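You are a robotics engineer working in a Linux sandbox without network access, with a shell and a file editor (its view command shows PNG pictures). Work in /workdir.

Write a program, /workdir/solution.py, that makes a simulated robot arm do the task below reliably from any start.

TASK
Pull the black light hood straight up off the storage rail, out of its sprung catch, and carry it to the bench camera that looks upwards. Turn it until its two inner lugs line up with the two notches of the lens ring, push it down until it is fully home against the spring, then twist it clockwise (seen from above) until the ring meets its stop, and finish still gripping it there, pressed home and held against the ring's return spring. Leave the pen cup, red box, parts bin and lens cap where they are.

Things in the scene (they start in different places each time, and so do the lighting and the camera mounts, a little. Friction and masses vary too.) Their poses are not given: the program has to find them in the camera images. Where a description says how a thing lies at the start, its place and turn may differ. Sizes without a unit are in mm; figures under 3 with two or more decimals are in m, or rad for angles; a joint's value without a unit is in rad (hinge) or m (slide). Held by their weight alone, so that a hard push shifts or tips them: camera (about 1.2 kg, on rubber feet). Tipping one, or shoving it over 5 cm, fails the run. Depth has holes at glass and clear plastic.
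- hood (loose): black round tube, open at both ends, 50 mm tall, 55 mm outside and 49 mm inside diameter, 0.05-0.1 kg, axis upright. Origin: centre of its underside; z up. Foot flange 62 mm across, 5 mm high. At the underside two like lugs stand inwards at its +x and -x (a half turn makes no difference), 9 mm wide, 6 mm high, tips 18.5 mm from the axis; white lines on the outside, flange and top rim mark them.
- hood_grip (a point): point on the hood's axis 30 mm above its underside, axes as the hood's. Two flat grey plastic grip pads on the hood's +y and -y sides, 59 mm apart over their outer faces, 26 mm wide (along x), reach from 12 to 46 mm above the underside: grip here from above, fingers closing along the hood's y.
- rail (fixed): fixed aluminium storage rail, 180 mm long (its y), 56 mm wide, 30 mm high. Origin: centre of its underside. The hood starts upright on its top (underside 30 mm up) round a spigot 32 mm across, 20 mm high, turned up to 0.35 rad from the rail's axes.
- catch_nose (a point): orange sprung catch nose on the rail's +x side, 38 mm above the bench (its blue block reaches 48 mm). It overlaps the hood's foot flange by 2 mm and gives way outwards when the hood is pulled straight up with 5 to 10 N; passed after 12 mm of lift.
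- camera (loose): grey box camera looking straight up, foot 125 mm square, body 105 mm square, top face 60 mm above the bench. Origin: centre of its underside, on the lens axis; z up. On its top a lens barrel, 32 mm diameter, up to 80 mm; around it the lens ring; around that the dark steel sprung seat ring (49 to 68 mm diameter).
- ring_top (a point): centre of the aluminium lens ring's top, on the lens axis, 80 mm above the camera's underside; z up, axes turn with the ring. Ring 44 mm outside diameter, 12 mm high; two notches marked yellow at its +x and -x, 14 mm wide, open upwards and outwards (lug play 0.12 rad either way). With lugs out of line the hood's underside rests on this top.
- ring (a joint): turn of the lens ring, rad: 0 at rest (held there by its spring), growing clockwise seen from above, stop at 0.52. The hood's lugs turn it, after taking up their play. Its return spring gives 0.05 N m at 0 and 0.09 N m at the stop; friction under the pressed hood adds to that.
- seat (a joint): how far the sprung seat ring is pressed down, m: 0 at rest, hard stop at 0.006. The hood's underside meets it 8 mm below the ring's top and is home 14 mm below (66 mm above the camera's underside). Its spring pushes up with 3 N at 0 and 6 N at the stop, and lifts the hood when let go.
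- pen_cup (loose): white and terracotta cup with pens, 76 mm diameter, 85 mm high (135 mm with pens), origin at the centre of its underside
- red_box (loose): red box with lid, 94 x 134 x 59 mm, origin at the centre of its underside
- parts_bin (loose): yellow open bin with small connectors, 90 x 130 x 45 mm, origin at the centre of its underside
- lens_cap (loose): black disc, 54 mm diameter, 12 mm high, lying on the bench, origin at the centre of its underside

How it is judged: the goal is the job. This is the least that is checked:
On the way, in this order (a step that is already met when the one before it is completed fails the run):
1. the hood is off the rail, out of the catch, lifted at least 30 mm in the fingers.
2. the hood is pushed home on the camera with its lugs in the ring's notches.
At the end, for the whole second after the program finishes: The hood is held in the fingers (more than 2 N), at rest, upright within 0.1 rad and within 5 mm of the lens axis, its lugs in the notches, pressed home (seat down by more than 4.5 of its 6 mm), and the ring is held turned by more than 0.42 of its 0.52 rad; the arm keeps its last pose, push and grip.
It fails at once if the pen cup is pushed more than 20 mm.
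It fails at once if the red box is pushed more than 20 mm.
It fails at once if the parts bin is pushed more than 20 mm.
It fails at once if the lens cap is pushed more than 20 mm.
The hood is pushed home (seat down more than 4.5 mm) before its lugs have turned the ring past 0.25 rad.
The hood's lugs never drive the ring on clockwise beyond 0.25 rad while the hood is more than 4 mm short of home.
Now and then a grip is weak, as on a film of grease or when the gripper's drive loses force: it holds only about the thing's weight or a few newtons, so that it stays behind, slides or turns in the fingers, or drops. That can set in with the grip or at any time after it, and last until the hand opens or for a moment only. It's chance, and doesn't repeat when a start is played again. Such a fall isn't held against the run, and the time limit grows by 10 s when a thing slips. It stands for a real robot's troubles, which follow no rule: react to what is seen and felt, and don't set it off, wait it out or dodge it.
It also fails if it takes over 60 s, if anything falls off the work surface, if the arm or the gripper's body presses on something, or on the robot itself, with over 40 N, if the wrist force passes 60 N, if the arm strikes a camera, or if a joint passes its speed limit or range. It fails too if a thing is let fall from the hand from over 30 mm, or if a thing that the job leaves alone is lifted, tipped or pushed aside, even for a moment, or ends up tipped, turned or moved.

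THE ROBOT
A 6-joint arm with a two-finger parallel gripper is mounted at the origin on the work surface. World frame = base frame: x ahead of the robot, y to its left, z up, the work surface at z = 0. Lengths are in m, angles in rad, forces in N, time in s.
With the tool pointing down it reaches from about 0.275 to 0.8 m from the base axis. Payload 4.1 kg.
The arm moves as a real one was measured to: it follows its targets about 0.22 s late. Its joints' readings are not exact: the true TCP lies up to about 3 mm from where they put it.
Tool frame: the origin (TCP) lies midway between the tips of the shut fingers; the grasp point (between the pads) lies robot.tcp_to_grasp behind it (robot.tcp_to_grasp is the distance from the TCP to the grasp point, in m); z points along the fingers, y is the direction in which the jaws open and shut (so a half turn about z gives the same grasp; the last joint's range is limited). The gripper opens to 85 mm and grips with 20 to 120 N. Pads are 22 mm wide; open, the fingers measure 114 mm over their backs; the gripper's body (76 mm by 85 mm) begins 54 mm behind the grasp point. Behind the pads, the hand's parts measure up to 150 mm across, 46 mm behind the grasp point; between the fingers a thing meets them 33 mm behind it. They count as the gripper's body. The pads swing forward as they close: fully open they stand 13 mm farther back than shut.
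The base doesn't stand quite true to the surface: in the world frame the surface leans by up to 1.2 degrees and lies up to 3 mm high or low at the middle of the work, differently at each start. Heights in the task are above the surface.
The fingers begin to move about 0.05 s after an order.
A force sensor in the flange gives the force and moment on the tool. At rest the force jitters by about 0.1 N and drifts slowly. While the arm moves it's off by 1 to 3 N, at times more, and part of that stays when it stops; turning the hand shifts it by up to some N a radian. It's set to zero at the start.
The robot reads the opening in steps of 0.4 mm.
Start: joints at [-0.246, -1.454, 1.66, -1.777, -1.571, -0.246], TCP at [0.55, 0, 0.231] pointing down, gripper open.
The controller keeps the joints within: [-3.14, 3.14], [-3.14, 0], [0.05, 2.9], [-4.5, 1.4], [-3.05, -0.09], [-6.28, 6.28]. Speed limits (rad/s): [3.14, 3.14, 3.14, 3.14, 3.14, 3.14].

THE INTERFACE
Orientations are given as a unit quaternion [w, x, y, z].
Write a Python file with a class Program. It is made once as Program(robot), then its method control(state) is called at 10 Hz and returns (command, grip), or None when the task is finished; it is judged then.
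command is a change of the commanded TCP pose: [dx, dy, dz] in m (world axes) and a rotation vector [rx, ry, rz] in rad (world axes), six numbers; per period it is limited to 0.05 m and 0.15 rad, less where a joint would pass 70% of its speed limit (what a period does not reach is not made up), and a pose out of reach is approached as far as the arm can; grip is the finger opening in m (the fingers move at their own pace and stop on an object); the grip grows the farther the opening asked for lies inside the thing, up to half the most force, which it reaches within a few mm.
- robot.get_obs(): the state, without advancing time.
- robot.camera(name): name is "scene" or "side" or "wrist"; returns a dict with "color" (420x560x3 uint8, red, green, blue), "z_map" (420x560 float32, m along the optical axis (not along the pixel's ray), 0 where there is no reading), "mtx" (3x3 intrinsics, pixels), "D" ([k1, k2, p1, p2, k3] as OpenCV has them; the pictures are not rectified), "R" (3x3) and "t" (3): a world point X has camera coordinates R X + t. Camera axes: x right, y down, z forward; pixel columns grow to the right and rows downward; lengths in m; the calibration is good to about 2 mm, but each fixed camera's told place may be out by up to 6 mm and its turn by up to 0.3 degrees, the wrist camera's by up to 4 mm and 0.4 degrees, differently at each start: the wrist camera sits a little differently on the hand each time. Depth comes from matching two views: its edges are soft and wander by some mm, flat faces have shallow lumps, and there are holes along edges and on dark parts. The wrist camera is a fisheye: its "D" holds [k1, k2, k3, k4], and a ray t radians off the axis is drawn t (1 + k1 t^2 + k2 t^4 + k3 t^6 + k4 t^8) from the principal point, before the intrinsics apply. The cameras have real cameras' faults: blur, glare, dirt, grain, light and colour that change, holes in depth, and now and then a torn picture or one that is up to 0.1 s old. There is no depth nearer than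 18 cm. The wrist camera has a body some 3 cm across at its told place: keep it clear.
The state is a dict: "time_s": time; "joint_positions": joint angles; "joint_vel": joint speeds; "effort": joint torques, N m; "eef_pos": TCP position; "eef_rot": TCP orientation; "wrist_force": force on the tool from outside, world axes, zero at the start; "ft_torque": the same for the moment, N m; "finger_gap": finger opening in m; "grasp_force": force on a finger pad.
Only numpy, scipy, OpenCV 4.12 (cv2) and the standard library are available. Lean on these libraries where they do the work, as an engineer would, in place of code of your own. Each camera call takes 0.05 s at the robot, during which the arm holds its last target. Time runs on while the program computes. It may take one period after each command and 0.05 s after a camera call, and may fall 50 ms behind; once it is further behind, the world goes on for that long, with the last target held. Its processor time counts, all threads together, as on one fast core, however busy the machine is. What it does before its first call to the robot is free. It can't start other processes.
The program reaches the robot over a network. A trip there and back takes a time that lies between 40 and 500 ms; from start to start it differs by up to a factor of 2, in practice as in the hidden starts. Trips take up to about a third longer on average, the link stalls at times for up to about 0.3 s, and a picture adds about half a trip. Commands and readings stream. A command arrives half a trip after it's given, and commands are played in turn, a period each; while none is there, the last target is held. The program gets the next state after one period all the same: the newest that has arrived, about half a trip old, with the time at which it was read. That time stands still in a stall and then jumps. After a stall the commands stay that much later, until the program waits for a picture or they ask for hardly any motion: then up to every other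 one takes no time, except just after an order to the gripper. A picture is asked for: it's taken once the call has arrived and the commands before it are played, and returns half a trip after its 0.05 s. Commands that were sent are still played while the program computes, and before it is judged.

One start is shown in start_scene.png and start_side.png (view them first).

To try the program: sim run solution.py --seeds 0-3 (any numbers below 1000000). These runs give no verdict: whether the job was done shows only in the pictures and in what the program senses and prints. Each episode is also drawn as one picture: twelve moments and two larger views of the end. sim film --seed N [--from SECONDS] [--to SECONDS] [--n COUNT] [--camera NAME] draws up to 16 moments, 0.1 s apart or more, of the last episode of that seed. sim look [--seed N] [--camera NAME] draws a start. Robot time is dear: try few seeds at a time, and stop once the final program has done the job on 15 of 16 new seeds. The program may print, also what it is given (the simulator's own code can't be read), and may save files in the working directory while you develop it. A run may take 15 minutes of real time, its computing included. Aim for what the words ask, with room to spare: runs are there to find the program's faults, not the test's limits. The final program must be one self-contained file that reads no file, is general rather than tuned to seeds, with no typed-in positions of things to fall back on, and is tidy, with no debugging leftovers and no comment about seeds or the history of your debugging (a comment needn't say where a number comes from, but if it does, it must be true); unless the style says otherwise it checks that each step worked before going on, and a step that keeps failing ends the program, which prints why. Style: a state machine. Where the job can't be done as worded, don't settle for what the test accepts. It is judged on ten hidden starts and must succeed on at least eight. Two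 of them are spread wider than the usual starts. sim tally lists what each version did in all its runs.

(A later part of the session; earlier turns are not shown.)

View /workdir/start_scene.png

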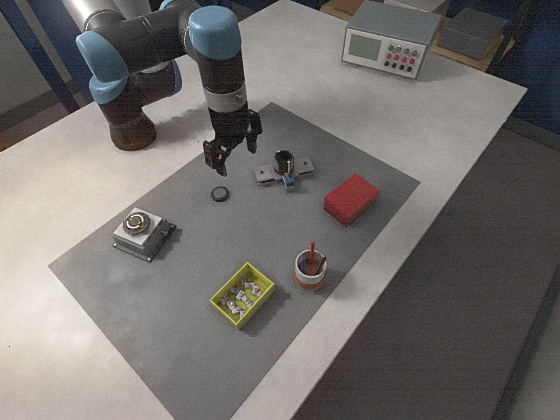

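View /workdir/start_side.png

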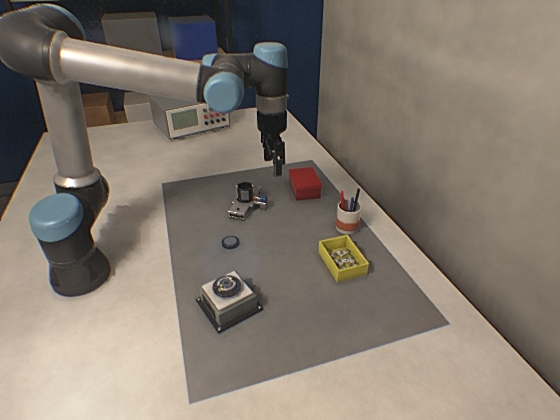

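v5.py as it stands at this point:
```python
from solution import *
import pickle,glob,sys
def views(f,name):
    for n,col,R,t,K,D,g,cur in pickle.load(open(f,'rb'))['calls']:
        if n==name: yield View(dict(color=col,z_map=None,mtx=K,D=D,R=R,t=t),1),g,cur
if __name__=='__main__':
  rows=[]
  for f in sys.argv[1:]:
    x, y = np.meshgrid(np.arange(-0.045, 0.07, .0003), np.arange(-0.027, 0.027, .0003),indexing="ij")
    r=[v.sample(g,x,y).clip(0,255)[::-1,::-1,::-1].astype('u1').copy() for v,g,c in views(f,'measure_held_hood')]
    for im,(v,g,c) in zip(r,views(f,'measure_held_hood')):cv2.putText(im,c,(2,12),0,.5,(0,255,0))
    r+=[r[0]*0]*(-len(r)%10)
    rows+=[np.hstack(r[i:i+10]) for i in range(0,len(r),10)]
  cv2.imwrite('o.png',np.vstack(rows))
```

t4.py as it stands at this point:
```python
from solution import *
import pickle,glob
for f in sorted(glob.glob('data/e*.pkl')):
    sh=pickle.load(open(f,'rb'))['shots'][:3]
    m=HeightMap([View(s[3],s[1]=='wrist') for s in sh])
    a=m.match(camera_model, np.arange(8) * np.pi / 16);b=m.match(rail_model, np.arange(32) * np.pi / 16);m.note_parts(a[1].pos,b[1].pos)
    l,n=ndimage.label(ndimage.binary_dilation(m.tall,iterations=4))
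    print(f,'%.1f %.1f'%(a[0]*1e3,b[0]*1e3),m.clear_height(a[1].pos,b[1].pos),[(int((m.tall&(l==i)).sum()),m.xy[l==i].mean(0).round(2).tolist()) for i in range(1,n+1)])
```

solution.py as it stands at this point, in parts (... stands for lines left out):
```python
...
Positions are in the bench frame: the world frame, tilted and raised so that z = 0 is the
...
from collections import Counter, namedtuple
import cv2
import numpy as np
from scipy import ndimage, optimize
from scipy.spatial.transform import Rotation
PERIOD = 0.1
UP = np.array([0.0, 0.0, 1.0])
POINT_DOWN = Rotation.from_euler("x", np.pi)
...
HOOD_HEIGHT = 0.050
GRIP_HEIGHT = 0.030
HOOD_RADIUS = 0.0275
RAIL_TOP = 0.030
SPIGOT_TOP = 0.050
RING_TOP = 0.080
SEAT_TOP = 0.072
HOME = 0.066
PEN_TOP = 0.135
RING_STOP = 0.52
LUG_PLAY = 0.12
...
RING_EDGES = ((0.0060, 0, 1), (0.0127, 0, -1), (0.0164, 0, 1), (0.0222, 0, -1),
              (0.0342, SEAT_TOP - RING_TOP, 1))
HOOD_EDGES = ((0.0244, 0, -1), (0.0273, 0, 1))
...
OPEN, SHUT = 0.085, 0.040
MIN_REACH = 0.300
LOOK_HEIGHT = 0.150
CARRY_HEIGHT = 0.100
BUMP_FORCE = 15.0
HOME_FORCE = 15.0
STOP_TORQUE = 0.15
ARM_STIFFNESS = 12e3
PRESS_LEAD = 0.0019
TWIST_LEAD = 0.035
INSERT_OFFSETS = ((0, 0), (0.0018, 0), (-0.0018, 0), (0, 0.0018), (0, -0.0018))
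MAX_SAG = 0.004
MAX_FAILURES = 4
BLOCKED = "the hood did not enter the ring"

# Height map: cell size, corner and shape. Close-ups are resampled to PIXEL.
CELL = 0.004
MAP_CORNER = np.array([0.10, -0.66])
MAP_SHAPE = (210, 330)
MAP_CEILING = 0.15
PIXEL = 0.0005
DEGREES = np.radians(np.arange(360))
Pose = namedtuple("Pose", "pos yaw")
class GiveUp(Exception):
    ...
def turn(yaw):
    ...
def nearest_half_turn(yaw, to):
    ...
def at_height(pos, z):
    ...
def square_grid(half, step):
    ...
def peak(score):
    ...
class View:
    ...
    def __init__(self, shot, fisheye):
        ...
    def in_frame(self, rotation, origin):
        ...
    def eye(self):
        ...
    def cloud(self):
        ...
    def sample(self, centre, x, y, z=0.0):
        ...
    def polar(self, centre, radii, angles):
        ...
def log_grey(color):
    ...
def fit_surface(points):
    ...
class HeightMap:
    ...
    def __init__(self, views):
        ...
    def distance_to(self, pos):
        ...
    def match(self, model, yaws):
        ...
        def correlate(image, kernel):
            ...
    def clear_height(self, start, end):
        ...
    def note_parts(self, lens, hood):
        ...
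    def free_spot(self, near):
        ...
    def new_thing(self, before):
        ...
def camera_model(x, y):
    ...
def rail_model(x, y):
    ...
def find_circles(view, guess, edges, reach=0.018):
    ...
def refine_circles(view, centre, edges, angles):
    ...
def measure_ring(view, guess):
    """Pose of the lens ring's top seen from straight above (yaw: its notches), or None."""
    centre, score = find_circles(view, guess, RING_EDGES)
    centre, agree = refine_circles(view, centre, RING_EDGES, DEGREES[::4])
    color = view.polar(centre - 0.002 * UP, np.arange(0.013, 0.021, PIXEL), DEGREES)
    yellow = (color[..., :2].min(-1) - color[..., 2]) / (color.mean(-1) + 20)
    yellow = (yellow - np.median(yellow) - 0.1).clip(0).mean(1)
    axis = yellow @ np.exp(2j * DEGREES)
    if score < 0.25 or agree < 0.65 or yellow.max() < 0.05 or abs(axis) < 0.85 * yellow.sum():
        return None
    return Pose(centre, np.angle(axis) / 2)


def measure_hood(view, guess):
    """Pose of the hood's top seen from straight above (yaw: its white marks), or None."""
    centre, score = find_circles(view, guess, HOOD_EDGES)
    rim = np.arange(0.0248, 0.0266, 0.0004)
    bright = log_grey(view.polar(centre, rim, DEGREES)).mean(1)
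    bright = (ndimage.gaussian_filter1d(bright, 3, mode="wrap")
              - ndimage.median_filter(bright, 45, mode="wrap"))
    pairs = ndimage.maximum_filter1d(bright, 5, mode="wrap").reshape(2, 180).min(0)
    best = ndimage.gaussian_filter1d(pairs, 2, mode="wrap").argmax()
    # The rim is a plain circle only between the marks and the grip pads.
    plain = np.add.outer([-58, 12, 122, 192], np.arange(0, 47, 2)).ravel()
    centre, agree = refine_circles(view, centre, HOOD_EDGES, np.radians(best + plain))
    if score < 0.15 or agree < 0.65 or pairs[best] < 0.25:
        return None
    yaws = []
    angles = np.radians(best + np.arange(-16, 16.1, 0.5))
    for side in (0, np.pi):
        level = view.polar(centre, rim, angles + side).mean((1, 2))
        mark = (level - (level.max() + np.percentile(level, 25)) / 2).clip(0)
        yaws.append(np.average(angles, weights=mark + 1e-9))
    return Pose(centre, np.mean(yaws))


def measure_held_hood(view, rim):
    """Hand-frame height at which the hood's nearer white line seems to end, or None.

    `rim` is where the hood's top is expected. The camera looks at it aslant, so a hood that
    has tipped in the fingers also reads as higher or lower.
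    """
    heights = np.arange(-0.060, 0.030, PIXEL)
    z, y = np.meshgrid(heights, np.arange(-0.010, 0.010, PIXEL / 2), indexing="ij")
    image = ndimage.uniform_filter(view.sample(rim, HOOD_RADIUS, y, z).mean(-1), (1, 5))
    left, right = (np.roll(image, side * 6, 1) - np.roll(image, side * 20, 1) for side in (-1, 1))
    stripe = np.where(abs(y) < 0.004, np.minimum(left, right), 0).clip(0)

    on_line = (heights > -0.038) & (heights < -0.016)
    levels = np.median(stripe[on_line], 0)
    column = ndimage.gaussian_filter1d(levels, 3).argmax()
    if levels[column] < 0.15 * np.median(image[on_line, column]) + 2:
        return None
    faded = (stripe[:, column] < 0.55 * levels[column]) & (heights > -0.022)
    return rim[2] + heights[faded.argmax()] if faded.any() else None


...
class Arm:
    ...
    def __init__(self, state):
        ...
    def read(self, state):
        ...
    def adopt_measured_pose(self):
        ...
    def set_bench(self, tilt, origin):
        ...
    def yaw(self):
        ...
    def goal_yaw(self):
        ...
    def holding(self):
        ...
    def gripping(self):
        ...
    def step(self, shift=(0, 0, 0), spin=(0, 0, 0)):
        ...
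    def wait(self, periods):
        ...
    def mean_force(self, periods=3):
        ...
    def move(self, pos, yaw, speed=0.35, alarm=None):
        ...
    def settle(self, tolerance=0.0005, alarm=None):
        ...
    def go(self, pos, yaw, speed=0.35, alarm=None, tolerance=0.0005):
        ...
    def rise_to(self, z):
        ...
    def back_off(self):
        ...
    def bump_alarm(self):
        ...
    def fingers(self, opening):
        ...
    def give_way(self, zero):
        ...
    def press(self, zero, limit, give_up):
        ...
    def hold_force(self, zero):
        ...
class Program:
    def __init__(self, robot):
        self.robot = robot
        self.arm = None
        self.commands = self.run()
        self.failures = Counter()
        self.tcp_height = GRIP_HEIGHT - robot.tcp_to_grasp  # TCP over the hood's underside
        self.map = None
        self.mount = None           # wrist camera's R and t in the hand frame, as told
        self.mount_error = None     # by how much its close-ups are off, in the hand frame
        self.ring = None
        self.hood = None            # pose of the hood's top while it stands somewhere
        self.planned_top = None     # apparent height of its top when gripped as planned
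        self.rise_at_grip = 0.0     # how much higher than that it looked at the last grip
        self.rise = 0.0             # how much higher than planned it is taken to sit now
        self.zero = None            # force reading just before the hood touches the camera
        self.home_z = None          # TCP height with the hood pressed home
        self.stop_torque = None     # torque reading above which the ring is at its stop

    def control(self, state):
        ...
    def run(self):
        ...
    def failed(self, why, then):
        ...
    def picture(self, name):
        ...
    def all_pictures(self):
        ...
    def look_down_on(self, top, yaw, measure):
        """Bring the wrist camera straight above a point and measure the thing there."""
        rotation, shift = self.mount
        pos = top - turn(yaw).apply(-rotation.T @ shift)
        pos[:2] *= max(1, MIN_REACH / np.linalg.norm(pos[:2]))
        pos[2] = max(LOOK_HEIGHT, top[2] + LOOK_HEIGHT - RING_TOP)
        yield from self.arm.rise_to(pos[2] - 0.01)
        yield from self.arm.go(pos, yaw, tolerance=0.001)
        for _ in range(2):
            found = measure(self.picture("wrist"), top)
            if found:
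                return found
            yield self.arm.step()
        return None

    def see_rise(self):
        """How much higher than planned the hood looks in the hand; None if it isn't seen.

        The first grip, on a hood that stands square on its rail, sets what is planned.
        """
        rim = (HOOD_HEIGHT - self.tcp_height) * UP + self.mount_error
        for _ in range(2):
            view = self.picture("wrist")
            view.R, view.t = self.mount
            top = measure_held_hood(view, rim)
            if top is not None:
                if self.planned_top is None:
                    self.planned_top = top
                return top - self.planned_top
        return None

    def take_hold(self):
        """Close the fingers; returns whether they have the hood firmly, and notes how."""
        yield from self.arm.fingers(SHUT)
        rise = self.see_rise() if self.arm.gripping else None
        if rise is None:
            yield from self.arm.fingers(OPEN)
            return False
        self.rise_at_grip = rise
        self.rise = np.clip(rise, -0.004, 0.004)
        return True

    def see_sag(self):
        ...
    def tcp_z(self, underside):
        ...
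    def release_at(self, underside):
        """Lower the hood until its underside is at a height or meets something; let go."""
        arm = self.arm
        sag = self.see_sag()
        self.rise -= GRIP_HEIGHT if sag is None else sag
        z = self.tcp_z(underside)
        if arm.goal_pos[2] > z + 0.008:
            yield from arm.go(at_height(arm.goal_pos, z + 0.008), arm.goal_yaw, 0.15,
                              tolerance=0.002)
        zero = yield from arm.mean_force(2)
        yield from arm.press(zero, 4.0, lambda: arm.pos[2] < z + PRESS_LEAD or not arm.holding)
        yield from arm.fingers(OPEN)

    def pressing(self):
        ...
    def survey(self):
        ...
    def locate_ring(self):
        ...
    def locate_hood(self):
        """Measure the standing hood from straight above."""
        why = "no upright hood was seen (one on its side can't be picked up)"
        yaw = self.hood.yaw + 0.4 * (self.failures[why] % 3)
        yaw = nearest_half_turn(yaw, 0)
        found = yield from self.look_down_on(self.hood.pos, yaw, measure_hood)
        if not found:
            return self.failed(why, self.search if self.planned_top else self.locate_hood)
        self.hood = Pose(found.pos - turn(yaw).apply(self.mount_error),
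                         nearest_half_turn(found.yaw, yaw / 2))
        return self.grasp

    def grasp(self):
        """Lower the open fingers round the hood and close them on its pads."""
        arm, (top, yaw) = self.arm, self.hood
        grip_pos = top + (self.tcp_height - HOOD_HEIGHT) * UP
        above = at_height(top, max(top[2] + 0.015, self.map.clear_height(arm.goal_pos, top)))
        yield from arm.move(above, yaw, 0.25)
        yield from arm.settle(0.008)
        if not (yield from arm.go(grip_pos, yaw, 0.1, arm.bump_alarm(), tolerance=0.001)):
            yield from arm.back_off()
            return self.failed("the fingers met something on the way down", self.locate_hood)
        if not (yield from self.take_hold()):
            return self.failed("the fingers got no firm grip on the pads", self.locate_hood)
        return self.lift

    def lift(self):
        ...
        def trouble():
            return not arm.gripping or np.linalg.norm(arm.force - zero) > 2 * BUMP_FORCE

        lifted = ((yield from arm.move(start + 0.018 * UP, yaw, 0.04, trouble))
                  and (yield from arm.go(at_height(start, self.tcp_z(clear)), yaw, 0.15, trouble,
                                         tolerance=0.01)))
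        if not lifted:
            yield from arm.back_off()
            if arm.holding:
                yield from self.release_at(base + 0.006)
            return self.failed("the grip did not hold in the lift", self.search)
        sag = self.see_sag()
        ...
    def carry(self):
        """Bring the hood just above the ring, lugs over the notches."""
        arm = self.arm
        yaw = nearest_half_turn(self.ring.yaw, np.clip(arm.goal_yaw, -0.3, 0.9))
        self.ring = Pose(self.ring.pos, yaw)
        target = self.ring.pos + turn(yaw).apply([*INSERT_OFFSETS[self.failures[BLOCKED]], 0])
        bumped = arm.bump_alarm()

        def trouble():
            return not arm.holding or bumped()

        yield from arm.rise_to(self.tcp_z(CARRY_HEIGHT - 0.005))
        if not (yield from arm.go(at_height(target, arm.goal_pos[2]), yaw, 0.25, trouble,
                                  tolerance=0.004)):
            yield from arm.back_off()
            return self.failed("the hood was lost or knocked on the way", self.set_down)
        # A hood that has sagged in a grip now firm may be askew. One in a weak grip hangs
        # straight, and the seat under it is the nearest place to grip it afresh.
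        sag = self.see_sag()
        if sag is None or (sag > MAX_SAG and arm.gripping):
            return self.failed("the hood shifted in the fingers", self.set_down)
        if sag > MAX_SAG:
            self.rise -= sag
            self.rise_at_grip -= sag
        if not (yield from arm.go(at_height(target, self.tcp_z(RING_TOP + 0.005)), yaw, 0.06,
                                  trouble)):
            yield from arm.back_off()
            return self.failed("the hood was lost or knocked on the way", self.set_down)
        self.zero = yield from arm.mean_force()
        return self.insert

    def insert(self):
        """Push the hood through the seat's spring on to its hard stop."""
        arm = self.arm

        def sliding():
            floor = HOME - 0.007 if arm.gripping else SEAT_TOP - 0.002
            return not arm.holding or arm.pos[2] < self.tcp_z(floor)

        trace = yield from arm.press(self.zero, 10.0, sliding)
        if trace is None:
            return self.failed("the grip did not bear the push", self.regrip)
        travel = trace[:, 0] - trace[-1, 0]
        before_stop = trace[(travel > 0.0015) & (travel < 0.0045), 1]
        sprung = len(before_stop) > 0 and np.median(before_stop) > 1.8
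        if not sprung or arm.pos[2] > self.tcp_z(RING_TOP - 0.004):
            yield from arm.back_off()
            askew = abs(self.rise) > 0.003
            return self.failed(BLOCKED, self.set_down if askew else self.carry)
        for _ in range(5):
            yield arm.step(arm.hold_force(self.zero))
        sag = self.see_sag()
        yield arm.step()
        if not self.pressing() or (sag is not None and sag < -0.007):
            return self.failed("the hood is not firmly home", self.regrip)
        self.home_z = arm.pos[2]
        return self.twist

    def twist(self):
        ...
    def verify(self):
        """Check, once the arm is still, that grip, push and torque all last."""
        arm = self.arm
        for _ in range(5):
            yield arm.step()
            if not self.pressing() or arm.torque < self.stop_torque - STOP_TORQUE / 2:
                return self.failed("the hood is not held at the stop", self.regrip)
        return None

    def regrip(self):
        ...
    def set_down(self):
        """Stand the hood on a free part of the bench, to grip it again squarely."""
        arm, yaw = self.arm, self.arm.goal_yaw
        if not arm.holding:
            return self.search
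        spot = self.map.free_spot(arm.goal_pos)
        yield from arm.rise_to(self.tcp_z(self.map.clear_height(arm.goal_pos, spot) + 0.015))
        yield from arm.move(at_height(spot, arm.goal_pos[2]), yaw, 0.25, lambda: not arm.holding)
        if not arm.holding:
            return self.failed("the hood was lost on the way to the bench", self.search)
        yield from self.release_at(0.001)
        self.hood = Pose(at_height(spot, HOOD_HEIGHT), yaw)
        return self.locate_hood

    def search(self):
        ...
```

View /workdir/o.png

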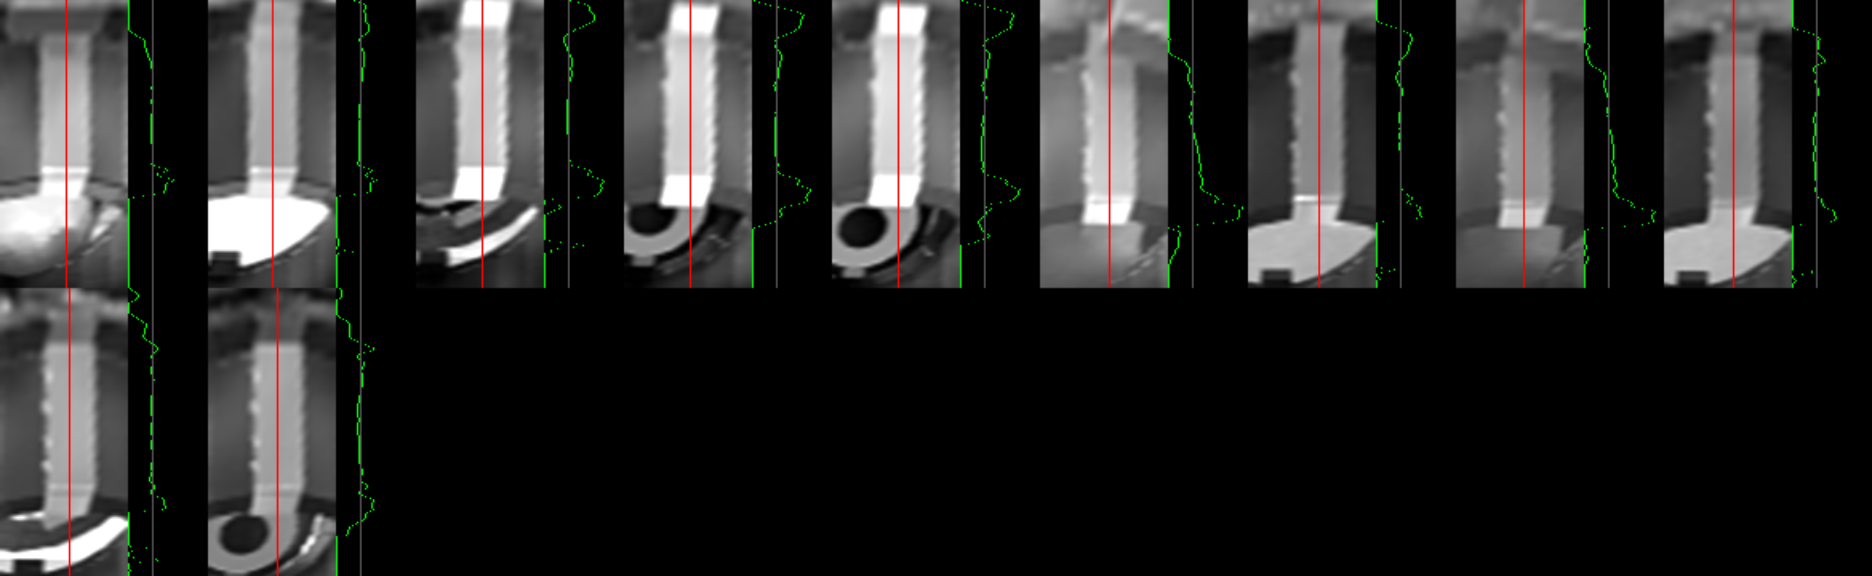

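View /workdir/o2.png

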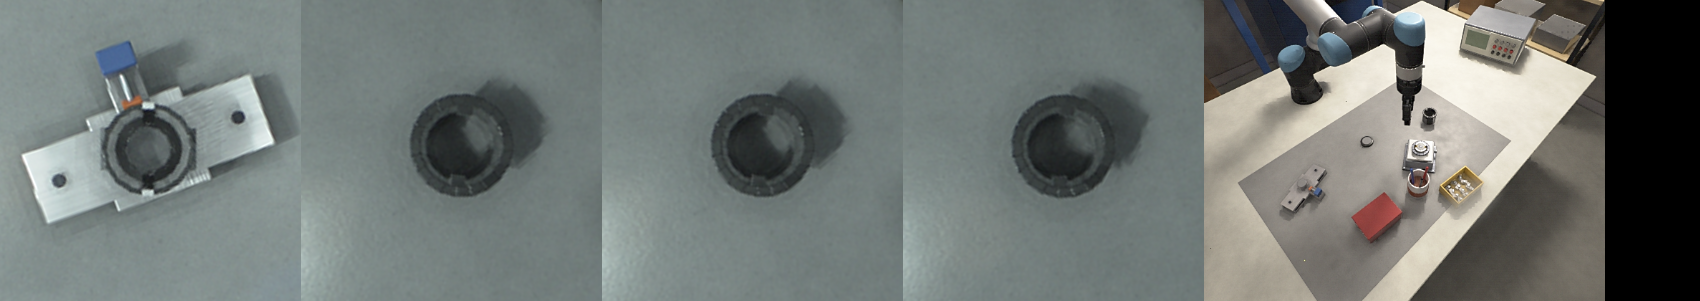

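```bash
cd /workdir; python3 - <<'E'
s=open('solution.py').read()
def rep(a,b):
    global s
    assert s.count(a)==1,(s.count(a),a)
    s=s.replace(a,b)
def between(a,b,new):
    global s
    i=s.index(a);j=s.index(b,i);s=s[:i]+new+s[j:]
between("    def take_hold","    def tcp_z",'''    def has_sagged(self):
        """Whether the hood has moved down in the fingers; if so, notes where it hangs."""
        rise = self.see_rise()
        if rise is not None and rise > self.rise - MAX_SAG:
            return False
        self.rise = -GRIP_HEIGHT if rise is None else rise
        return True

''')
between("        self.rise_at_grip = 0.0","        self.zero = None","        self.rise = 0.0             # how much higher than planned it sits in the hand\n")
rep('''        sag = self.see_sag()
        self.rise -= GRIP_HEIGHT if sag is None else sag
''','''        self.has_sagged()
''')
rep('''        if not (yield from self.take_hold()):
            return self.failed("the fingers got no firm grip on the pads", self.locate_hood)
''','''        yield from arm.fingers(SHUT)
        rise = self.see_rise() if arm.gripping else None
        if rise is None:
            yield from arm.fingers(OPEN)
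            return self.failed("the fingers got no firm grip on the pads", self.locate_hood)
        # Things seen through the tube can lengthen the line, so a high reading is capped.
        self.rise = min(rise, 0.002)
''')
rep('''        sag = self.see_sag()
        if sag is None or sag > MAX_SAG:
''','''        if self.has_sagged():
''')
between("        bumped = arm.bump_alarm()\n","        self.zero = yield from arm.mean_force()\n",'''        if arm.goal_pos[2] < self.tcp_z(CARRY_HEIGHT - 0.008):
            yield from arm.go(at_height(arm.goal_pos, self.tcp_z(CARRY_HEIGHT)), arm.goal_yaw, 0.1,
                              tolerance=0.005)
        bumped = arm.bump_alarm()

        def trouble():
            return not arm.holding or bumped()

        arrived = yield from arm.go(at_height(target, arm.goal_pos[2]), yaw, 0.3, trouble,
                                    tolerance=0.004)
        if arrived:
            if self.has_sagged():
                print(f"The hood hangs {-1e3 * self.rise:.0f} mm low; allowing for that.")
            hover = at_height(target, self.tcp_z(RING_TOP + 0.005))
            arrived = yield from arm.go(hover, yaw, 0.06, trouble)
        if not arrived:
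            yield from arm.back_off()
            return self.failed("the hood was lost or knocked on the way",
                               self.set_down if arm.holding else self.search)
''')
between("        sag = self.see_sag()\n        yield arm.step()",'            return self.failed("the hood is not firmly home"',"        if not self.pressing():\n")
rep("        for _ in range(5):\n            yield arm.step(arm.hold_force","        for _ in range(6):\n            yield arm.step(arm.hold_force")
rep("askew = abs(self.rise) > 0.003","askew = self.rise < -MAX_SAG")
rep('''            for _ in range(2):
                if (yield from self.take_hold()):
                    return self.insert
        yield from arm.back_off()
''','''            yield from arm.fingers(SHUT)
            if arm.gripping:
                return self.insert
            if arm.holding:
                return self.failed("the fingers got no firm grip on the pads", self.regrip)
        yield from arm.back_off()
''')
rep('''        if not arm.holding:
            return self.search
        spot =''','''        self.has_sagged()
        spot =''')
rep("self.map.clear_height(arm.goal_pos, spot) + 0.015))","self.map.clear_height(arm.goal_pos, spot)))")
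rep("(one on its side can't be picked up)","(one that has tumbled over can't be righted)")
open('solution.py','w').write(s)
E
sed -n '/^class Arm/,$p' solution.py
```

```text
class Arm:
    """Motions and readings in the bench frame. Motions are generators of commands."""

    def __init__(self, state):
        self.tilt, self.origin = Rotation.identity(), np.zeros(3)
        self.opening = OPEN
        self.read(state)
        self.adopt_measured_pose()

    def read(self, state):
        self.state = state
        to_bench = self.tilt.inv()
        self.pos = to_bench.apply(state["eef_pos"] - self.origin)
        tool = Rotation.from_quat(np.roll(state["eef_rot"], -1))
        self.rot = to_bench * tool * POINT_DOWN.inv()
        self.force = to_bench.apply(state["wrist_force"])
        self.torque = to_bench.apply(state["ft_torque"])[2]

    def adopt_measured_pose(self):
        self.goal_pos, self.goal_rot = self.pos.copy(), self.rot

    def set_bench(self, tilt, origin):
        """Change the bench frame; the arm must be at rest."""
        self.tilt, self.origin = tilt, origin
        self.read(self.state)
        self.adopt_measured_pose()

    @property
    def yaw(self):
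        return self.rot.as_euler("ZYX")[0]

    @property
    def goal_yaw(self):
        return self.goal_rot.as_euler("ZYX")[0]

    @property
    def holding(self):
        """Whether something as wide as the hood is between the fingers."""
        return 0.052 < self.state["finger_gap"] < 0.068

    @property
    def gripping(self):
        """Whether the fingers press firmly and squarely on the hood's pads."""
        return 0.0565 < self.state["finger_gap"] < 0.061 and self.state["grasp_force"] > 40

    def step(self, shift=(0, 0, 0), spin=(0, 0, 0)):
        self.goal_pos = self.goal_pos + shift
        self.goal_rot = Rotation.from_rotvec(spin) * self.goal_rot
        return np.r_[self.tilt.apply(shift), self.tilt.apply(spin)]

    def wait(self, periods):
        for _ in range(periods):
            yield self.step()

    def mean_force(self, periods=3):
        readings = []
        for _ in range(periods):
            yield self.step()
            readings.append(self.force)
        return np.mean(readings, 0)

    def move(self, pos, yaw, speed=0.35, alarm=None):
        """Smooth straight move. Stops and returns False as soon as alarm() holds."""
        shift = pos - self.goal_pos
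        spin = (turn(yaw) * self.goal_rot.inv()).as_rotvec()
        duration = 1.5 * max(np.linalg.norm(shift) / speed, np.linalg.norm(spin) / 1.2)
        u = np.linspace(0, 1, max(2, int(np.ceil(duration / PERIOD))) + 1)
        for share in np.diff(u * u * (3 - 2 * u)):
            if alarm and alarm():
                return False
            yield self.step(shift * share, spin * share)
        return True

    def settle(self, tolerance=0.0005, alarm=None):
        """Wait until the arm has arrived. Returns False as soon as alarm() holds."""
        for _ in range(3):
            for _ in range(18):
                if alarm and alarm():
                    return False
                angle = (self.goal_rot * self.rot.inv()).magnitude()
                if np.linalg.norm(self.goal_pos - self.pos) < tolerance and angle < 10 * tolerance:
                    return True
                yield self.step()
            # Motion that the controller clips is not made up, so ask for the rest again.
            pos, yaw = self.goal_pos, self.goal_yaw
            self.adopt_measured_pose()
            yield from self.move(pos, yaw, 0.1)
        raise GiveUp("the arm does not get to where it is sent")

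    def go(self, pos, yaw, speed=0.35, alarm=None, tolerance=0.0005):
        return ((yield from self.move(pos, yaw, speed, alarm))
                and (yield from self.settle(tolerance, alarm)))

    def rise_to(self, z):
        if self.goal_pos[2] < z:
            yield from self.move(at_height(self.goal_pos, z), self.goal_yaw, 0.25)

    def back_off(self):
        """Take back the motion that is still under way."""
        yield self.step(np.clip(self.pos - self.goal_pos, -0.025, 0.025))

    def bump_alarm(self):
        zero = self.force
        return lambda: np.linalg.norm(self.force - zero) > BUMP_FORCE

    def fingers(self, opening):
        """Order an opening and wait until the fingers have got there or stopped on a thing."""
        self.opening = opening
        stopped = 0
        for _ in range(15):
            yield self.step()
            arrived = abs(self.state["finger_gap"] - opening) < 0.004
            stopped += opening == SHUT and self.state["grasp_force"] > 5
            if arrived or stopped > 1:
                return

    def give_way(self, zero):
        """Small level step that relieves a sideways load."""
        side = at_height(self.force - zero, 0)
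        load = np.linalg.norm(side)
        return side / max(load, 1e-6) * np.clip((load - 3.0) * 1.5e-5, 0, 0.0001)

    def press(self, zero, limit, give_up):
        """Go down until the upward force passes limit, or give_up() holds.

        Returns the (height, force) pairs felt on the way, or None if nothing stopped the
        hand. The target never leads the measured height by more than PRESS_LEAD, which
        bounds the force whatever the link's delay.
        """
        trace = []
        while len(trace) < 150 and not give_up():
            trace.append((self.pos[2], self.force[2] - zero[2]))
            if trace[-1][1] > limit:
                return np.array(trace)
            drop = np.clip(self.goal_pos[2] - self.pos[2] + PRESS_LEAD, 0, 0.0007)
            yield self.step(self.give_way(zero) - drop * UP)
        return None

    def hold_force(self, zero):
        """Small step that keeps the push at HOME_FORCE and the sideways load low."""
        excess = self.force[2] - zero[2] - HOME_FORCE
        return self.give_way(zero) + UP * np.clip(0.12 * excess / ARM_STIFFNESS, -5e-5, 2e-4)


# ---------------------------------------------------------------- the job

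class Program:
    def __init__(self, robot):
        self.robot = robot
        self.arm = None
        self.commands = self.run()
        self.failures = Counter()
        self.tcp_height = GRIP_HEIGHT - robot.tcp_to_grasp  # TCP over the hood's underside
        self.map = None
        self.mount = None           # wrist camera's R and t in the hand frame, as told
        self.mount_error = None     # by how much its close-ups are off, in the hand frame
        self.ring = None
        self.hood = None            # pose of the hood's top while it stands somewhere
        self.planned_top = None     # apparent height of its top when gripped as planned
        self.rise = 0.0             # how much higher than planned it sits in the hand
        self.zero = None            # force reading just before the hood touches the camera
        self.home_z = None          # TCP height with the hood pressed home
        self.stop_torque = None     # torque reading above which the ring is at its stop

    def control(self, state):
        if self.arm is None:
            self.arm = Arm(state)
        self.arm.read(state)
        command = next(self.commands, None)
        return None if command is None else (command, self.arm.opening)

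    def run(self):
        state = self.survey
        try:
            while state:
                state = yield from state()
            print("Done: the hood is held home with the ring at its stop.")
        except GiveUp as reason:
            print(f"Giving up in {state.__name__}: {reason}.")

    def failed(self, why, then):
        """Count a failed step and name the state that deals with it."""
        self.failures[why] += 1
        if self.failures[why] > MAX_FAILURES:
            raise GiveUp(f"{why}, {self.failures[why]} times")
        print(f"{self.arm.state['time_s']:.1f} s: {why}; next: {then.__name__}")
        return then

    # ------------------------------------------------------------ shared steps

    def picture(self, name):
        view = View(self.robot.camera(name), fisheye=name == "wrist")
        return view.in_frame(self.arm.tilt, self.arm.origin)

    def all_pictures(self):
        return [self.picture(name) for name in ("scene", "side", "wrist")]

    def look_down_on(self, top, yaw, measure):
        """Bring the wrist camera straight above a point and measure the thing there."""
        rotation, shift = self.mount
        pos = top - turn(yaw).apply(-rotation.T @ shift)
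        pos[:2] *= max(1, MIN_REACH / np.linalg.norm(pos[:2]))
        pos[2] = max(LOOK_HEIGHT, top[2] + LOOK_HEIGHT - RING_TOP)
        yield from self.arm.rise_to(pos[2] - 0.01)
        yield from self.arm.go(pos, yaw, tolerance=0.001)
        for _ in range(2):
            found = measure(self.picture("wrist"), top)
            if found:
                return found
            yield self.arm.step()
        return None

    def see_rise(self):
        """How much higher than planned the hood looks in the hand; None if it isn't seen.

        The first grip, on a hood that stands square on its rail, sets what is planned.
        """
        rim = (HOOD_HEIGHT - self.tcp_height) * UP + self.mount_error
        for _ in range(2):
            view = self.picture("wrist")
            view.R, view.t = self.mount
            top = measure_held_hood(view, rim)
            if top is not None:
                if self.planned_top is None:
                    self.planned_top = top
                return top - self.planned_top
        return None

    def has_sagged(self):
        """Whether the hood has moved down in the fingers; if so, notes where it hangs."""
        rise = self.see_rise()
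        if rise is not None and rise > self.rise - MAX_SAG:
            return False
        self.rise = -GRIP_HEIGHT if rise is None else rise
        return True

    def tcp_z(self, underside):
        """TCP height that puts the held hood's underside at a given height."""
        return underside + self.tcp_height - self.rise

    def release_at(self, underside):
        """Lower the hood until its underside is at a height or meets something; let go."""
        arm = self.arm
        self.has_sagged()
        z = self.tcp_z(underside)
        if arm.goal_pos[2] > z + 0.008:
            yield from arm.go(at_height(arm.goal_pos, z + 0.008), arm.goal_yaw, 0.15,
                              tolerance=0.002)
        zero = yield from arm.mean_force(2)
        yield from arm.press(zero, 4.0, lambda: arm.pos[2] < z + PRESS_LEAD or not arm.holding)
        yield from arm.fingers(OPEN)

    def pressing(self):
        """Whether the grip bears clearly more than the seat's spring alone can give."""
        return self.arm.gripping and self.arm.force[2] - self.zero[2] > 7.5

    # ------------------------------------------------------------ states

    def survey(self):
        """Measure the bench's plane, and roughly where the camera and the hood are."""
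        arm = self.arm
        yield arm.step()
        views = self.all_pictures()
        self.map = HeightMap(views)
        camera_misfit, camera = self.map.match(camera_model, np.arange(8) * np.pi / 16)
        rail_misfit, rail = self.map.match(rail_model, np.arange(32) * np.pi / 16)
        if len(self.map.planes) < 2 or camera_misfit > 0.018 or rail_misfit > 0.024:
            return self.failed("the camera or the rail was not found", self.survey)
        self.ring = Pose(at_height(camera.pos, RING_TOP), 0.0)
        self.hood = Pose(at_height(rail.pos, RAIL_TOP + HOOD_HEIGHT),
                         nearest_half_turn(rail.yaw, 0))
        self.map.note_parts(camera.pos, rail.pos)

        wrist = views[-1].in_frame(arm.rot, arm.pos)
        self.mount = wrist.R, wrist.t
        planes = np.array(self.map.planes)
        slope = planes[:, :2].mean(0)
        middle = (camera.pos[:2] + rail.pos[:2]) / 2
        level = np.median(planes @ [*middle, 1]) - slope @ middle
        arm.set_bench(Rotation.from_rotvec([slope[1], -slope[0], 0]), level * UP)
        return self.locate_ring

    def locate_ring(self):
        """Measure the ring at two yaws of the hand, which also shows the mount's error."""
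        why = "the lens ring was not seen clearly"
        side = 1 if self.hood.yaw > 0 else -1
        yaws = side * (np.array([-0.75, 0.75]) + 0.25 * self.failures[why])
        seen = []
        for yaw in yaws:
            found = yield from self.look_down_on(self.ring.pos, yaw, measure_ring)
            if not found:
                return self.failed(why, self.locate_ring)
            seen.append(found)
        design = np.vstack([np.c_[np.eye(2), turn(yaw).as_matrix()[:2, :2]] for yaw in yaws])
        centre, error = np.linalg.solve(design, np.r_[seen[0].pos[:2], seen[1].pos[:2]]).reshape(2, 2)
        notches = [seen[0].yaw, nearest_half_turn(seen[1].yaw, seen[0].yaw)]
        if np.linalg.norm(error) > 0.009 or np.ptp(notches) > 0.08:
            return self.failed(why, self.locate_ring)
        self.ring = Pose(at_height(centre, RING_TOP), np.mean(notches))
        self.mount_error = at_height(error, 0)
        return self.locate_hood

    def locate_hood(self):
        """Measure the standing hood from straight above."""
        why = "no upright hood was seen (one that has tumbled over can't be righted)"
        yaw = self.hood.yaw + 0.4 * (self.failures[why] % 3)
        yaw = nearest_half_turn(yaw, 0)
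        found = yield from self.look_down_on(self.hood.pos, yaw, measure_hood)
        if not found:
            return self.failed(why, self.search if self.planned_top else self.locate_hood)
        self.hood = Pose(found.pos - turn(yaw).apply(self.mount_error),
                         nearest_half_turn(found.yaw, yaw / 2))
        return self.grasp

    def grasp(self):
        """Lower the open fingers round the hood and close them on its pads."""
        arm, (top, yaw) = self.arm, self.hood
        grip_pos = top + (self.tcp_height - HOOD_HEIGHT) * UP
        above = at_height(top, max(top[2] + 0.015, self.map.clear_height(arm.goal_pos, top)))
        yield from arm.move(above, yaw, 0.25)
        yield from arm.settle(0.008)
        if not (yield from arm.go(grip_pos, yaw, 0.1, arm.bump_alarm(), tolerance=0.001)):
            yield from arm.back_off()
            return self.failed("the fingers met something on the way down", self.locate_hood)
        yield from arm.fingers(SHUT)
        rise = self.see_rise() if arm.gripping else None
        if rise is None:
            yield from arm.fingers(OPEN)
            return self.failed("the fingers got no firm grip on the pads", self.locate_hood)
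        # Things seen through the tube can lengthen the line, so a high reading is capped.
        self.rise = min(rise, 0.002)
        return self.lift

    def lift(self):
        """Pull the hood straight up, slowly until it has passed the catch."""
        arm = self.arm
        zero, start, yaw = arm.force, arm.goal_pos, arm.goal_yaw
        base = self.hood.pos[2] - HOOD_HEIGHT
        clear = max(self.map.clear_height(start, self.ring.pos), base + 0.035)

        def trouble():
            return not arm.gripping or np.linalg.norm(arm.force - zero) > 2 * BUMP_FORCE

        lifted = ((yield from arm.move(start + 0.018 * UP, yaw, 0.04, trouble))
                  and (yield from arm.go(at_height(start, self.tcp_z(clear)), yaw, 0.15, trouble,
                                         tolerance=0.01)))
        if not lifted:
            yield from arm.back_off()
            if arm.holding:
                yield from self.release_at(base + 0.006)
            return self.failed("the grip did not hold in the lift", self.search)
        if self.has_sagged():
            return self.failed("the hood shifted in the fingers", self.set_down)
        return self.carry

    def carry(self):
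        """Bring the hood just above the ring, lugs over the notches."""
        arm = self.arm
        yaw = nearest_half_turn(self.ring.yaw, np.clip(arm.goal_yaw, -0.3, 0.9))
        self.ring = Pose(self.ring.pos, yaw)
        target = self.ring.pos + turn(yaw).apply([*INSERT_OFFSETS[self.failures[BLOCKED]], 0])
        if arm.goal_pos[2] < self.tcp_z(CARRY_HEIGHT - 0.008):
            yield from arm.go(at_height(arm.goal_pos, self.tcp_z(CARRY_HEIGHT)), arm.goal_yaw, 0.1,
                              tolerance=0.005)
        bumped = arm.bump_alarm()

        def trouble():
            return not arm.holding or bumped()

        arrived = yield from arm.go(at_height(target, arm.goal_pos[2]), yaw, 0.3, trouble,
                                    tolerance=0.004)
        if arrived:
            if self.has_sagged():
                print(f"The hood hangs {-1e3 * self.rise:.0f} mm low; allowing for that.")
            hover = at_height(target, self.tcp_z(RING_TOP + 0.005))
            arrived = yield from arm.go(hover, yaw, 0.06, trouble)
        if not arrived:
            yield from arm.back_off()
            return self.failed("the hood was lost or knocked on the way",
                               self.set_down if arm.holding else self.search)
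        self.zero = yield from arm.mean_force()
        return self.insert

    def insert(self):
        """Push the hood through the seat's spring on to its hard stop."""
        arm = self.arm

        def sliding():
            floor = HOME - 0.007 if arm.gripping else SEAT_TOP - 0.002
            return not arm.holding or arm.pos[2] < self.tcp_z(floor)

        trace = yield from arm.press(self.zero, 10.0, sliding)
        if trace is None:
            return self.failed("the grip did not bear the push", self.regrip)
        travel = trace[:, 0] - trace[-1, 0]
        before_stop = trace[(travel > 0.0015) & (travel < 0.0045), 1]
        sprung = len(before_stop) > 0 and np.median(before_stop) > 1.8
        if not sprung or arm.pos[2] > self.tcp_z(RING_TOP - 0.004):
            yield from arm.back_off()
            askew = self.rise < -MAX_SAG
            return self.failed(BLOCKED, self.set_down if askew else self.carry)
        for _ in range(6):
            yield arm.step(arm.hold_force(self.zero))
        if not self.pressing():
            return self.failed("the hood is not firmly home", self.regrip)
        self.home_z = arm.pos[2]
        return self.twist

    def twist(self):
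        """Turn clockwise, pressing all the while, until the torque shows the ring's stop."""
        arm = self.arm
        running = []
        for _ in range(80):
            turned, ordered = self.ring.yaw - arm.yaw, self.ring.yaw - arm.goal_yaw
            if not self.pressing() or arm.pos[2] < self.home_z - 0.002:
                yield arm.step(spin=UP * np.clip(ordered - turned + 0.05, 0, 0.14))
                return self.failed("the grip gave way in the twist", self.regrip)
            if 2 * LUG_PLAY < turned < RING_STOP or (turned >= RING_STOP and not running):
                running.append(arm.torque)
            elif turned >= RING_STOP:
                self.stop_torque = np.median(running) + STOP_TORQUE
                if arm.torque > self.stop_torque:
                    return self.verify
            if turned > RING_STOP + 2 * LUG_PLAY + 0.05:
                break
            # Brisk as far as the stop can't be met, then with a lead that bounds the torque.
            allowed = max(RING_STOP + 0.03, turned + TWIST_LEAD)
            yield arm.step(arm.hold_force(self.zero), -UP * np.clip(allowed - ordered, 0, 0.05))
        return self.failed("the ring's stop was not felt", self.regrip)

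    def verify(self):
        """Check, once the arm is still, that grip, push and torque all last."""
        arm = self.arm
        for _ in range(5):
            yield arm.step()
            if not self.pressing() or arm.torque < self.stop_torque - STOP_TORQUE / 2:
                return self.failed("the hood is not held at the stop", self.regrip)
        return None

    def regrip(self):
        """Unwind, let the seat lift the hood, and grip it afresh where it stands."""
        arm, yaw = self.arm, self.ring.yaw
        yield from arm.move(arm.goal_pos, yaw)
        yield from arm.wait(2)
        yield from arm.fingers(OPEN)
        self.rise = 0.0
        grip_pos = at_height(arm.goal_pos, self.tcp_z(SEAT_TOP))
        if (yield from arm.go(grip_pos, yaw, 0.05, arm.bump_alarm())):
            self.zero = yield from arm.mean_force(2)
            yield from arm.fingers(SHUT)
            if arm.gripping:
                return self.insert
            if arm.holding:
                return self.failed("the fingers got no firm grip on the pads", self.regrip)
        yield from arm.back_off()
        return self.failed("the hood does not stand on the seat", self.search)

    def set_down(self):
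        """Stand the hood on a free part of the bench, to grip it again squarely."""
        arm, yaw = self.arm, self.arm.goal_yaw
        self.has_sagged()
        spot = self.map.free_spot(arm.goal_pos)
        yield from arm.rise_to(self.tcp_z(self.map.clear_height(arm.goal_pos, spot)))
        yield from arm.move(at_height(spot, arm.goal_pos[2]), yaw, 0.25, lambda: not arm.holding)
        if not arm.holding:
            return self.failed("the hood was lost on the way to the bench", self.search)
        yield from self.release_at(0.001)
        self.hood = Pose(at_height(spot, HOOD_HEIGHT), yaw)
        return self.locate_hood

    def search(self):
        """Open the hand, get out of the way and find the hood as the bench's one new thing."""
        arm = self.arm
        yield from arm.fingers(OPEN)
        yield from arm.rise_to(MAP_CEILING + 0.04)
        above = arm.goal_pos - turn(arm.goal_yaw).apply([0.05, 0, 0])
        yield from arm.go(above, arm.goal_yaw, tolerance=0.003)
        top = HeightMap(self.all_pictures()).new_thing(self.map)
        if top is None:
            return self.failed("the hood was not found", self.search)
        self.hood = Pose(top, arm.goal_yaw)
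        return self.locate_hood
```

```bash
cd /workdir; python3 - <<'E'
s=open('solution.py').read()
def rep(a,b):
    global s
    assert s.count(a)==1,(s.count(a),a)
    s=s.replace(a,b)
rep("self.search if self.planned_top else self.locate_hood","self.locate_hood if self.planned_top is None else self.search")
rep('''            print("Done: the hood is held home with the ring at its stop.")
''','')
rep('''                return self.failed("the hood is not held at the stop", self.regrip)
''','''                return self.failed("the hood is not held at the stop", self.regrip)
        print(f"Done: held at the ring's stop after a turn of {self.ring.yaw - arm.yaw:.2f} rad, "
              f"pressed home with {arm.force[2] - self.zero[2]:.0f} N.")
''')
rep('''        centre, error = np.linalg.solve(design, np.r_[seen[0].pos[:2], seen[1].pos[:2]]).reshape(2, 2)
''','''        places = np.r_[seen[0].pos[:2], seen[1].pos[:2]]
        centre, error = np.linalg.solve(design, places).reshape(2, 2)
''')
rep('''            yield from arm.go(at_height(arm.goal_pos, self.tcp_z(CARRY_HEIGHT)), arm.goal_yaw, 0.1,
                              tolerance=0.005)
''','''            clear = at_height(arm.goal_pos, self.tcp_z(CARRY_HEIGHT))
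            yield from arm.go(clear, arm.goal_yaw, 0.1, tolerance=0.005)
''')
rep("INSERT_OFFSETS = ","# Hand-frame offsets tried in turn while the hood lands on the ring instead of entering it.\nINSERT_OFFSETS = ")
open('solution.py','w').write(s)
E
cat solution.py devtail.py | sed 's/^INSERT_OFFSETS = ((0, 0),/INSERT_OFFSETS = ((0, -0.004),/' > d4.py; sim run d4.py --seeds 12
cat solution.py devtail.py > dev.py; sim run dev.py --seeds 13-17 | grep -v measure_ring
cat > t5.py <<'E'
import glob,re,numpy as np
src=open('solution.py').read()
src=src.replace("    if score < 0.25 or","    M.append(('ring',score,agree,yellow.max(),abs(axis)/yellow.sum()))\n    if score < 0.25 or").replace("    if score < 0.15 or","    M.append(('hood',score,agree,pairs[best],0))\n    if score < 0.15 or").replace("    if levels[column] <","    M.append(('held',levels[column]/(0.15 * np.median(image[on_line, column]) + 2),0,0,0))\n    if levels[column] <")
from v5 import views
M=[];exec(src)
import pickle
ok=[]
for f in glob.glob('data/e*.pkl'):
    for n in('measure_ring','measure_hood','measure_held_hood'):
        for v,g,c in views(f,n): ok.append(globals()[n](v,g) is not None)
for k in('ring','hood','held'):
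    A=np.array([m[1:] for m,o in zip(M,ok) if m[0]==k and o]);print(k,len(A),np.sort(A,0)[:3].round(2).tolist(),np.median(A,0).round(2))
    print(' rejected',np.array([m[1:] for m,o in zip(M,ok) if m[0]==k and not o]).round(2).tolist()[::6])
E
python3 t5.py
```

```text
seed 12: ran (46.53 s, 0.92 s of it while the program computed)
  peaks (forces smoothed over 0.04 s; joint_speed as a share of its limit): {'wrist_N': 32.56, 'joint_speed': 0.42}
  printed:
        measure_ring (array([377.74, 291.59,  80.  ]), -0.608)
        measure_ring (array([379.31, 288.25,  80.  ]), -0.613)
        ring [376.73 289.08  80.  ] err [2.46 1.15 0.  ]
        measure_hood (array([ 543.51, -358.62,   80.  ]), 2.487)
    15.2 s: the grip did not hold in the lift; next: search
        measure_hood (array([ 543.77, -358.96,   78.76]), 2.488)
    32.1 s: the hood did not enter the ring; next: carry
        end insert z-home 12.6 xy [-1.93 -3.11] F [-2.98 -2.56 14.46] T 0.08 thr None turn -0.000
        end insert z-home -1.3 xy [ 2.12 -0.81] F [-9.13 -3.03 30.87] T 0.07 thr None turn -0.000
    Done: held at the ring's stop after a turn of 0.69 rad, pressed home with 15 N.
        end verify z-home -1.1 xy [ 0.28 -1.18] F [-5.23 -0.5  14.66] T 0.66 thr 0.39 turn 0.685
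    survey@0.0 locate_ring@0.0 locate_hood@6.7 grasp@10.5 [46.7] lift@13.8 [0.0] search@15.2 locate_hood@17.0 grasp@19.0 [1.0] lift@22.3 [0.0] carry@24.2 [0.5] insert@29.9 carry@32.1 [0.5] insert@34.9 twist@41.1 verify@44.5 data/e7254795.pkl
seed 12 drawn, picture: /workdir/pics/film_25_12.png
1 run
seed 13: ran (46.93 s, 0.93 s of it while the program computed)
  peaks (forces smoothed over 0.04 s; joint_speed as a share of its limit): {'wrist_N': 25.15, 'joint_speed': 0.43}
  printed:
        ring [489.19 154.82  80.  ] err [ 1.46 -1.81  0.  ]
        measure_hood (array([ 460.13, -281.97,   80.  ]), 2.569)
    14.1 s: the grip did not hold in the lift; next: search
        measure_hood (array([ 459.69, -281.95,   78.6 ]), 2.568)
    23.3 s: the fingers got no firm grip on the pads; next: locate_hood
        measure_hood (array([ 460.16, -281.6 ,   78.6 ]), 2.566)
        end insert z-home -0.2 xy [ 0.87 -0.  ] F [-4.89 -1.15 25.21] T -0.13 thr None turn -0.000
    Done: held at the ring's stop after a turn of 0.68 rad, pressed home with 15 N.
        end verify z-home 0.0 xy [0.36 0.02] F [-0.29 -0.29 15.34] T 0.38 thr 0.13 turn 0.677
    survey@0.0 locate_ring@0.0 locate_hood@6.0 grasp@9.1 [44.7] lift@12.5 [0.0] search@14.1 locate_hood@16.1 grasp@18.2 locate_hood@23.3 grasp@25.2 [1.0] lift@28.7 [-0.5] carry@30.7 [-0.5] insert@35.2 twist@41.5 verify@44.9 data/e2575700.pkl
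seed 14: ran (36.9 s, 0.94 s of it while the program computed)
  peaks (forces smoothed over 0.04 s; joint_speed as a share of its limit): {'wrist_N': 19.25, 'joint_speed': 0.41}
  printed:
        ring [606.24 263.17  80.  ] err [-0.64 -0.15  0.  ]
        measure_hood (array([ 471.33, -151.29,   80.  ]), 0.54)
    13.2 s: the grip did not hold in the lift; next: search
        measure_hood (array([ 471.11, -150.77,   79.05]), 0.54)
        end insert z-home 0.1 xy [0.59 0.15] F [-3.91 -1.46 19.65] T -0.02 thr None turn -0.000
    Done: held at the ring's stop after a turn of 0.68 rad, pressed home with 15 N.
        end verify z-home 0.1 xy [ 0.74 -0.22] F [-0.37 -3.91 15.37] T 0.64 thr 0.3 turn 0.683
    survey@0.0 locate_ring@0.0 locate_hood@6.1 grasp@8.9 [46.7] lift@12.0 [0.0] search@13.2 locate_hood@15.0 grasp@16.7 [1.5] lift@19.9 [0.5] carry@21.8 [1.0] insert@26.1 twist@31.7 verify@34.9 data/e14279550.pkl
seed 15: ran (28.5 s, 0.82 s of it while the program computed)
  peaks (forces smoothed over 0.04 s; joint_speed as a share of its limit): {'wrist_N': 25.09, 'joint_speed': 0.43}
  printed:
        ring [ 392.1  -289.52   80.  ] err [0.8  4.26 0.  ]
        measure_hood (array([437.34, 198.63,  80.  ]), 2.642)
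        end insert z-home 1.9 xy [ 0.66 -0.7 ] F [-3.33  4.22 24.63] T 0.00 thr None turn -0.000
    Done: held at the ring's stop after a turn of 0.69 rad, pressed home with 16 N.
        end verify z-home 2.0 xy [-0.17 -1.  ] F [-3.1  -3.35 15.57] T 0.54 thr 0.26 turn 0.686
    survey@0.0 locate_ring@0.1 locate_hood@6.3 grasp@9.3 [45.2] lift@12.5 [-0.5] carry@14.2 [-0.5] insert@18.7 twist@23.5 verify@26.6 data/e13558703.pkl
seed 16: ran (28.99 s, 0.8 s of it while the program computed)
  peaks (forces smoothed over 0.04 s; joint_speed as a share of its limit): {'wrist_N': 16.55, 'joint_speed': 0.4}
  printed:
        ring [596.12 324.78  80.  ] err [-1.28  1.14  0.  ]
        measure_hood (array([ 421.93, -149.4 ,   80.  ]), 2.727)
    The hood hangs 6 mm low; allowing for that.
        end insert z-home 0.7 xy [0.69 0.29] F [-2.1  -1.15 16.93] T 0.08 thr None turn -0.000
    Done: held at the ring's stop after a turn of 0.69 rad, pressed home with 16 N.
        end verify z-home 0.7 xy [ 0.74 -0.22] F [-3.14 -3.73 15.95] T 0.63 thr 0.31 turn 0.688
    survey@0.0 locate_ring@0.0 locate_hood@5.9 grasp@9.2 [43.7] lift@12.2 [-0.5] carry@14.1 [-6.0] insert@18.6 twist@24.0 verify@27.1 data/e8628051.pkl
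seed 17: ran (27.72 s, 0.74 s of it while the program computed)
  peaks (forces smoothed over 0.04 s; joint_speed as a share of its limit): {'wrist_N': 25.43, 'joint_speed': 0.45}
  printed:
        ring [ 410.01 -197.03   80.  ] err [3.19 0.37 0.  ]
        measure_hood (array([571.52, 225.56,  80.  ]), 2.697)
        end insert z-home -0.7 xy [ 0.76 -0.56] F [-3.47  3.08 25.07] T -0.04 thr None turn -0.000
    Done: held at the ring's stop after a turn of 0.68 rad, pressed home with 14 N.
        end verify z-home -0.5 xy [ 0.21 -1.04] F [-1.59 -4.57 14.31] T 0.59 thr 0.3 turn 0.680
    survey@0.0 locate_ring@0.1 locate_hood@5.9 grasp@8.5 [45.2] lift@11.4 [-1.5] carry@13.2 [1.0] insert@17.5 twist@22.7 verify@25.8 data/e13700470.pkl
seed 13 drawn, picture: /workdir/pics/film_30_13.png
seed 14 drawn, picture: /workdir/pics/film_30_14.png
seed 15 drawn, picture: /workdir/pics/film_30_15.png
seed 16 drawn, picture: /workdir/pics/film_30_16.png
seed 17 drawn, picture: /workdir/pics/film_30_17.png
5 run
ring 42 [[0.49, 0.81, 0.38, 0.95], [0.49, 0.81, 0.39, 0.95], [0.51, 0.82, 0.41, 0.95]] [0.56 0.85 0.5  0.96]
 rejected []
hood 37 [[0.33, 0.84, 0.66, 0.0], [0.33, 0.87, 0.73, 0.0], [0.35, 0.93, 0.79, 0.0]] [0.45 0.97 0.98 0.  ]
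 rejected [[0.15, 0.41, 0.02, 0.0], [0.1, 0.42, 0.02, 0.0], [0.17, 0.68, 0.05, 0.0], [0.13, 0.64, 0.03, 0.0], [0.11, 0.51, 0.03, 0.0]]
held 118 [[2.0, 0.0, 0.0, 0.0], [2.03, 0.0, 0.0, 0.0], [2.07, 0.0, 0.0, 0.0]] [3.19 0.   0.   0.  ]
 rejected []
```

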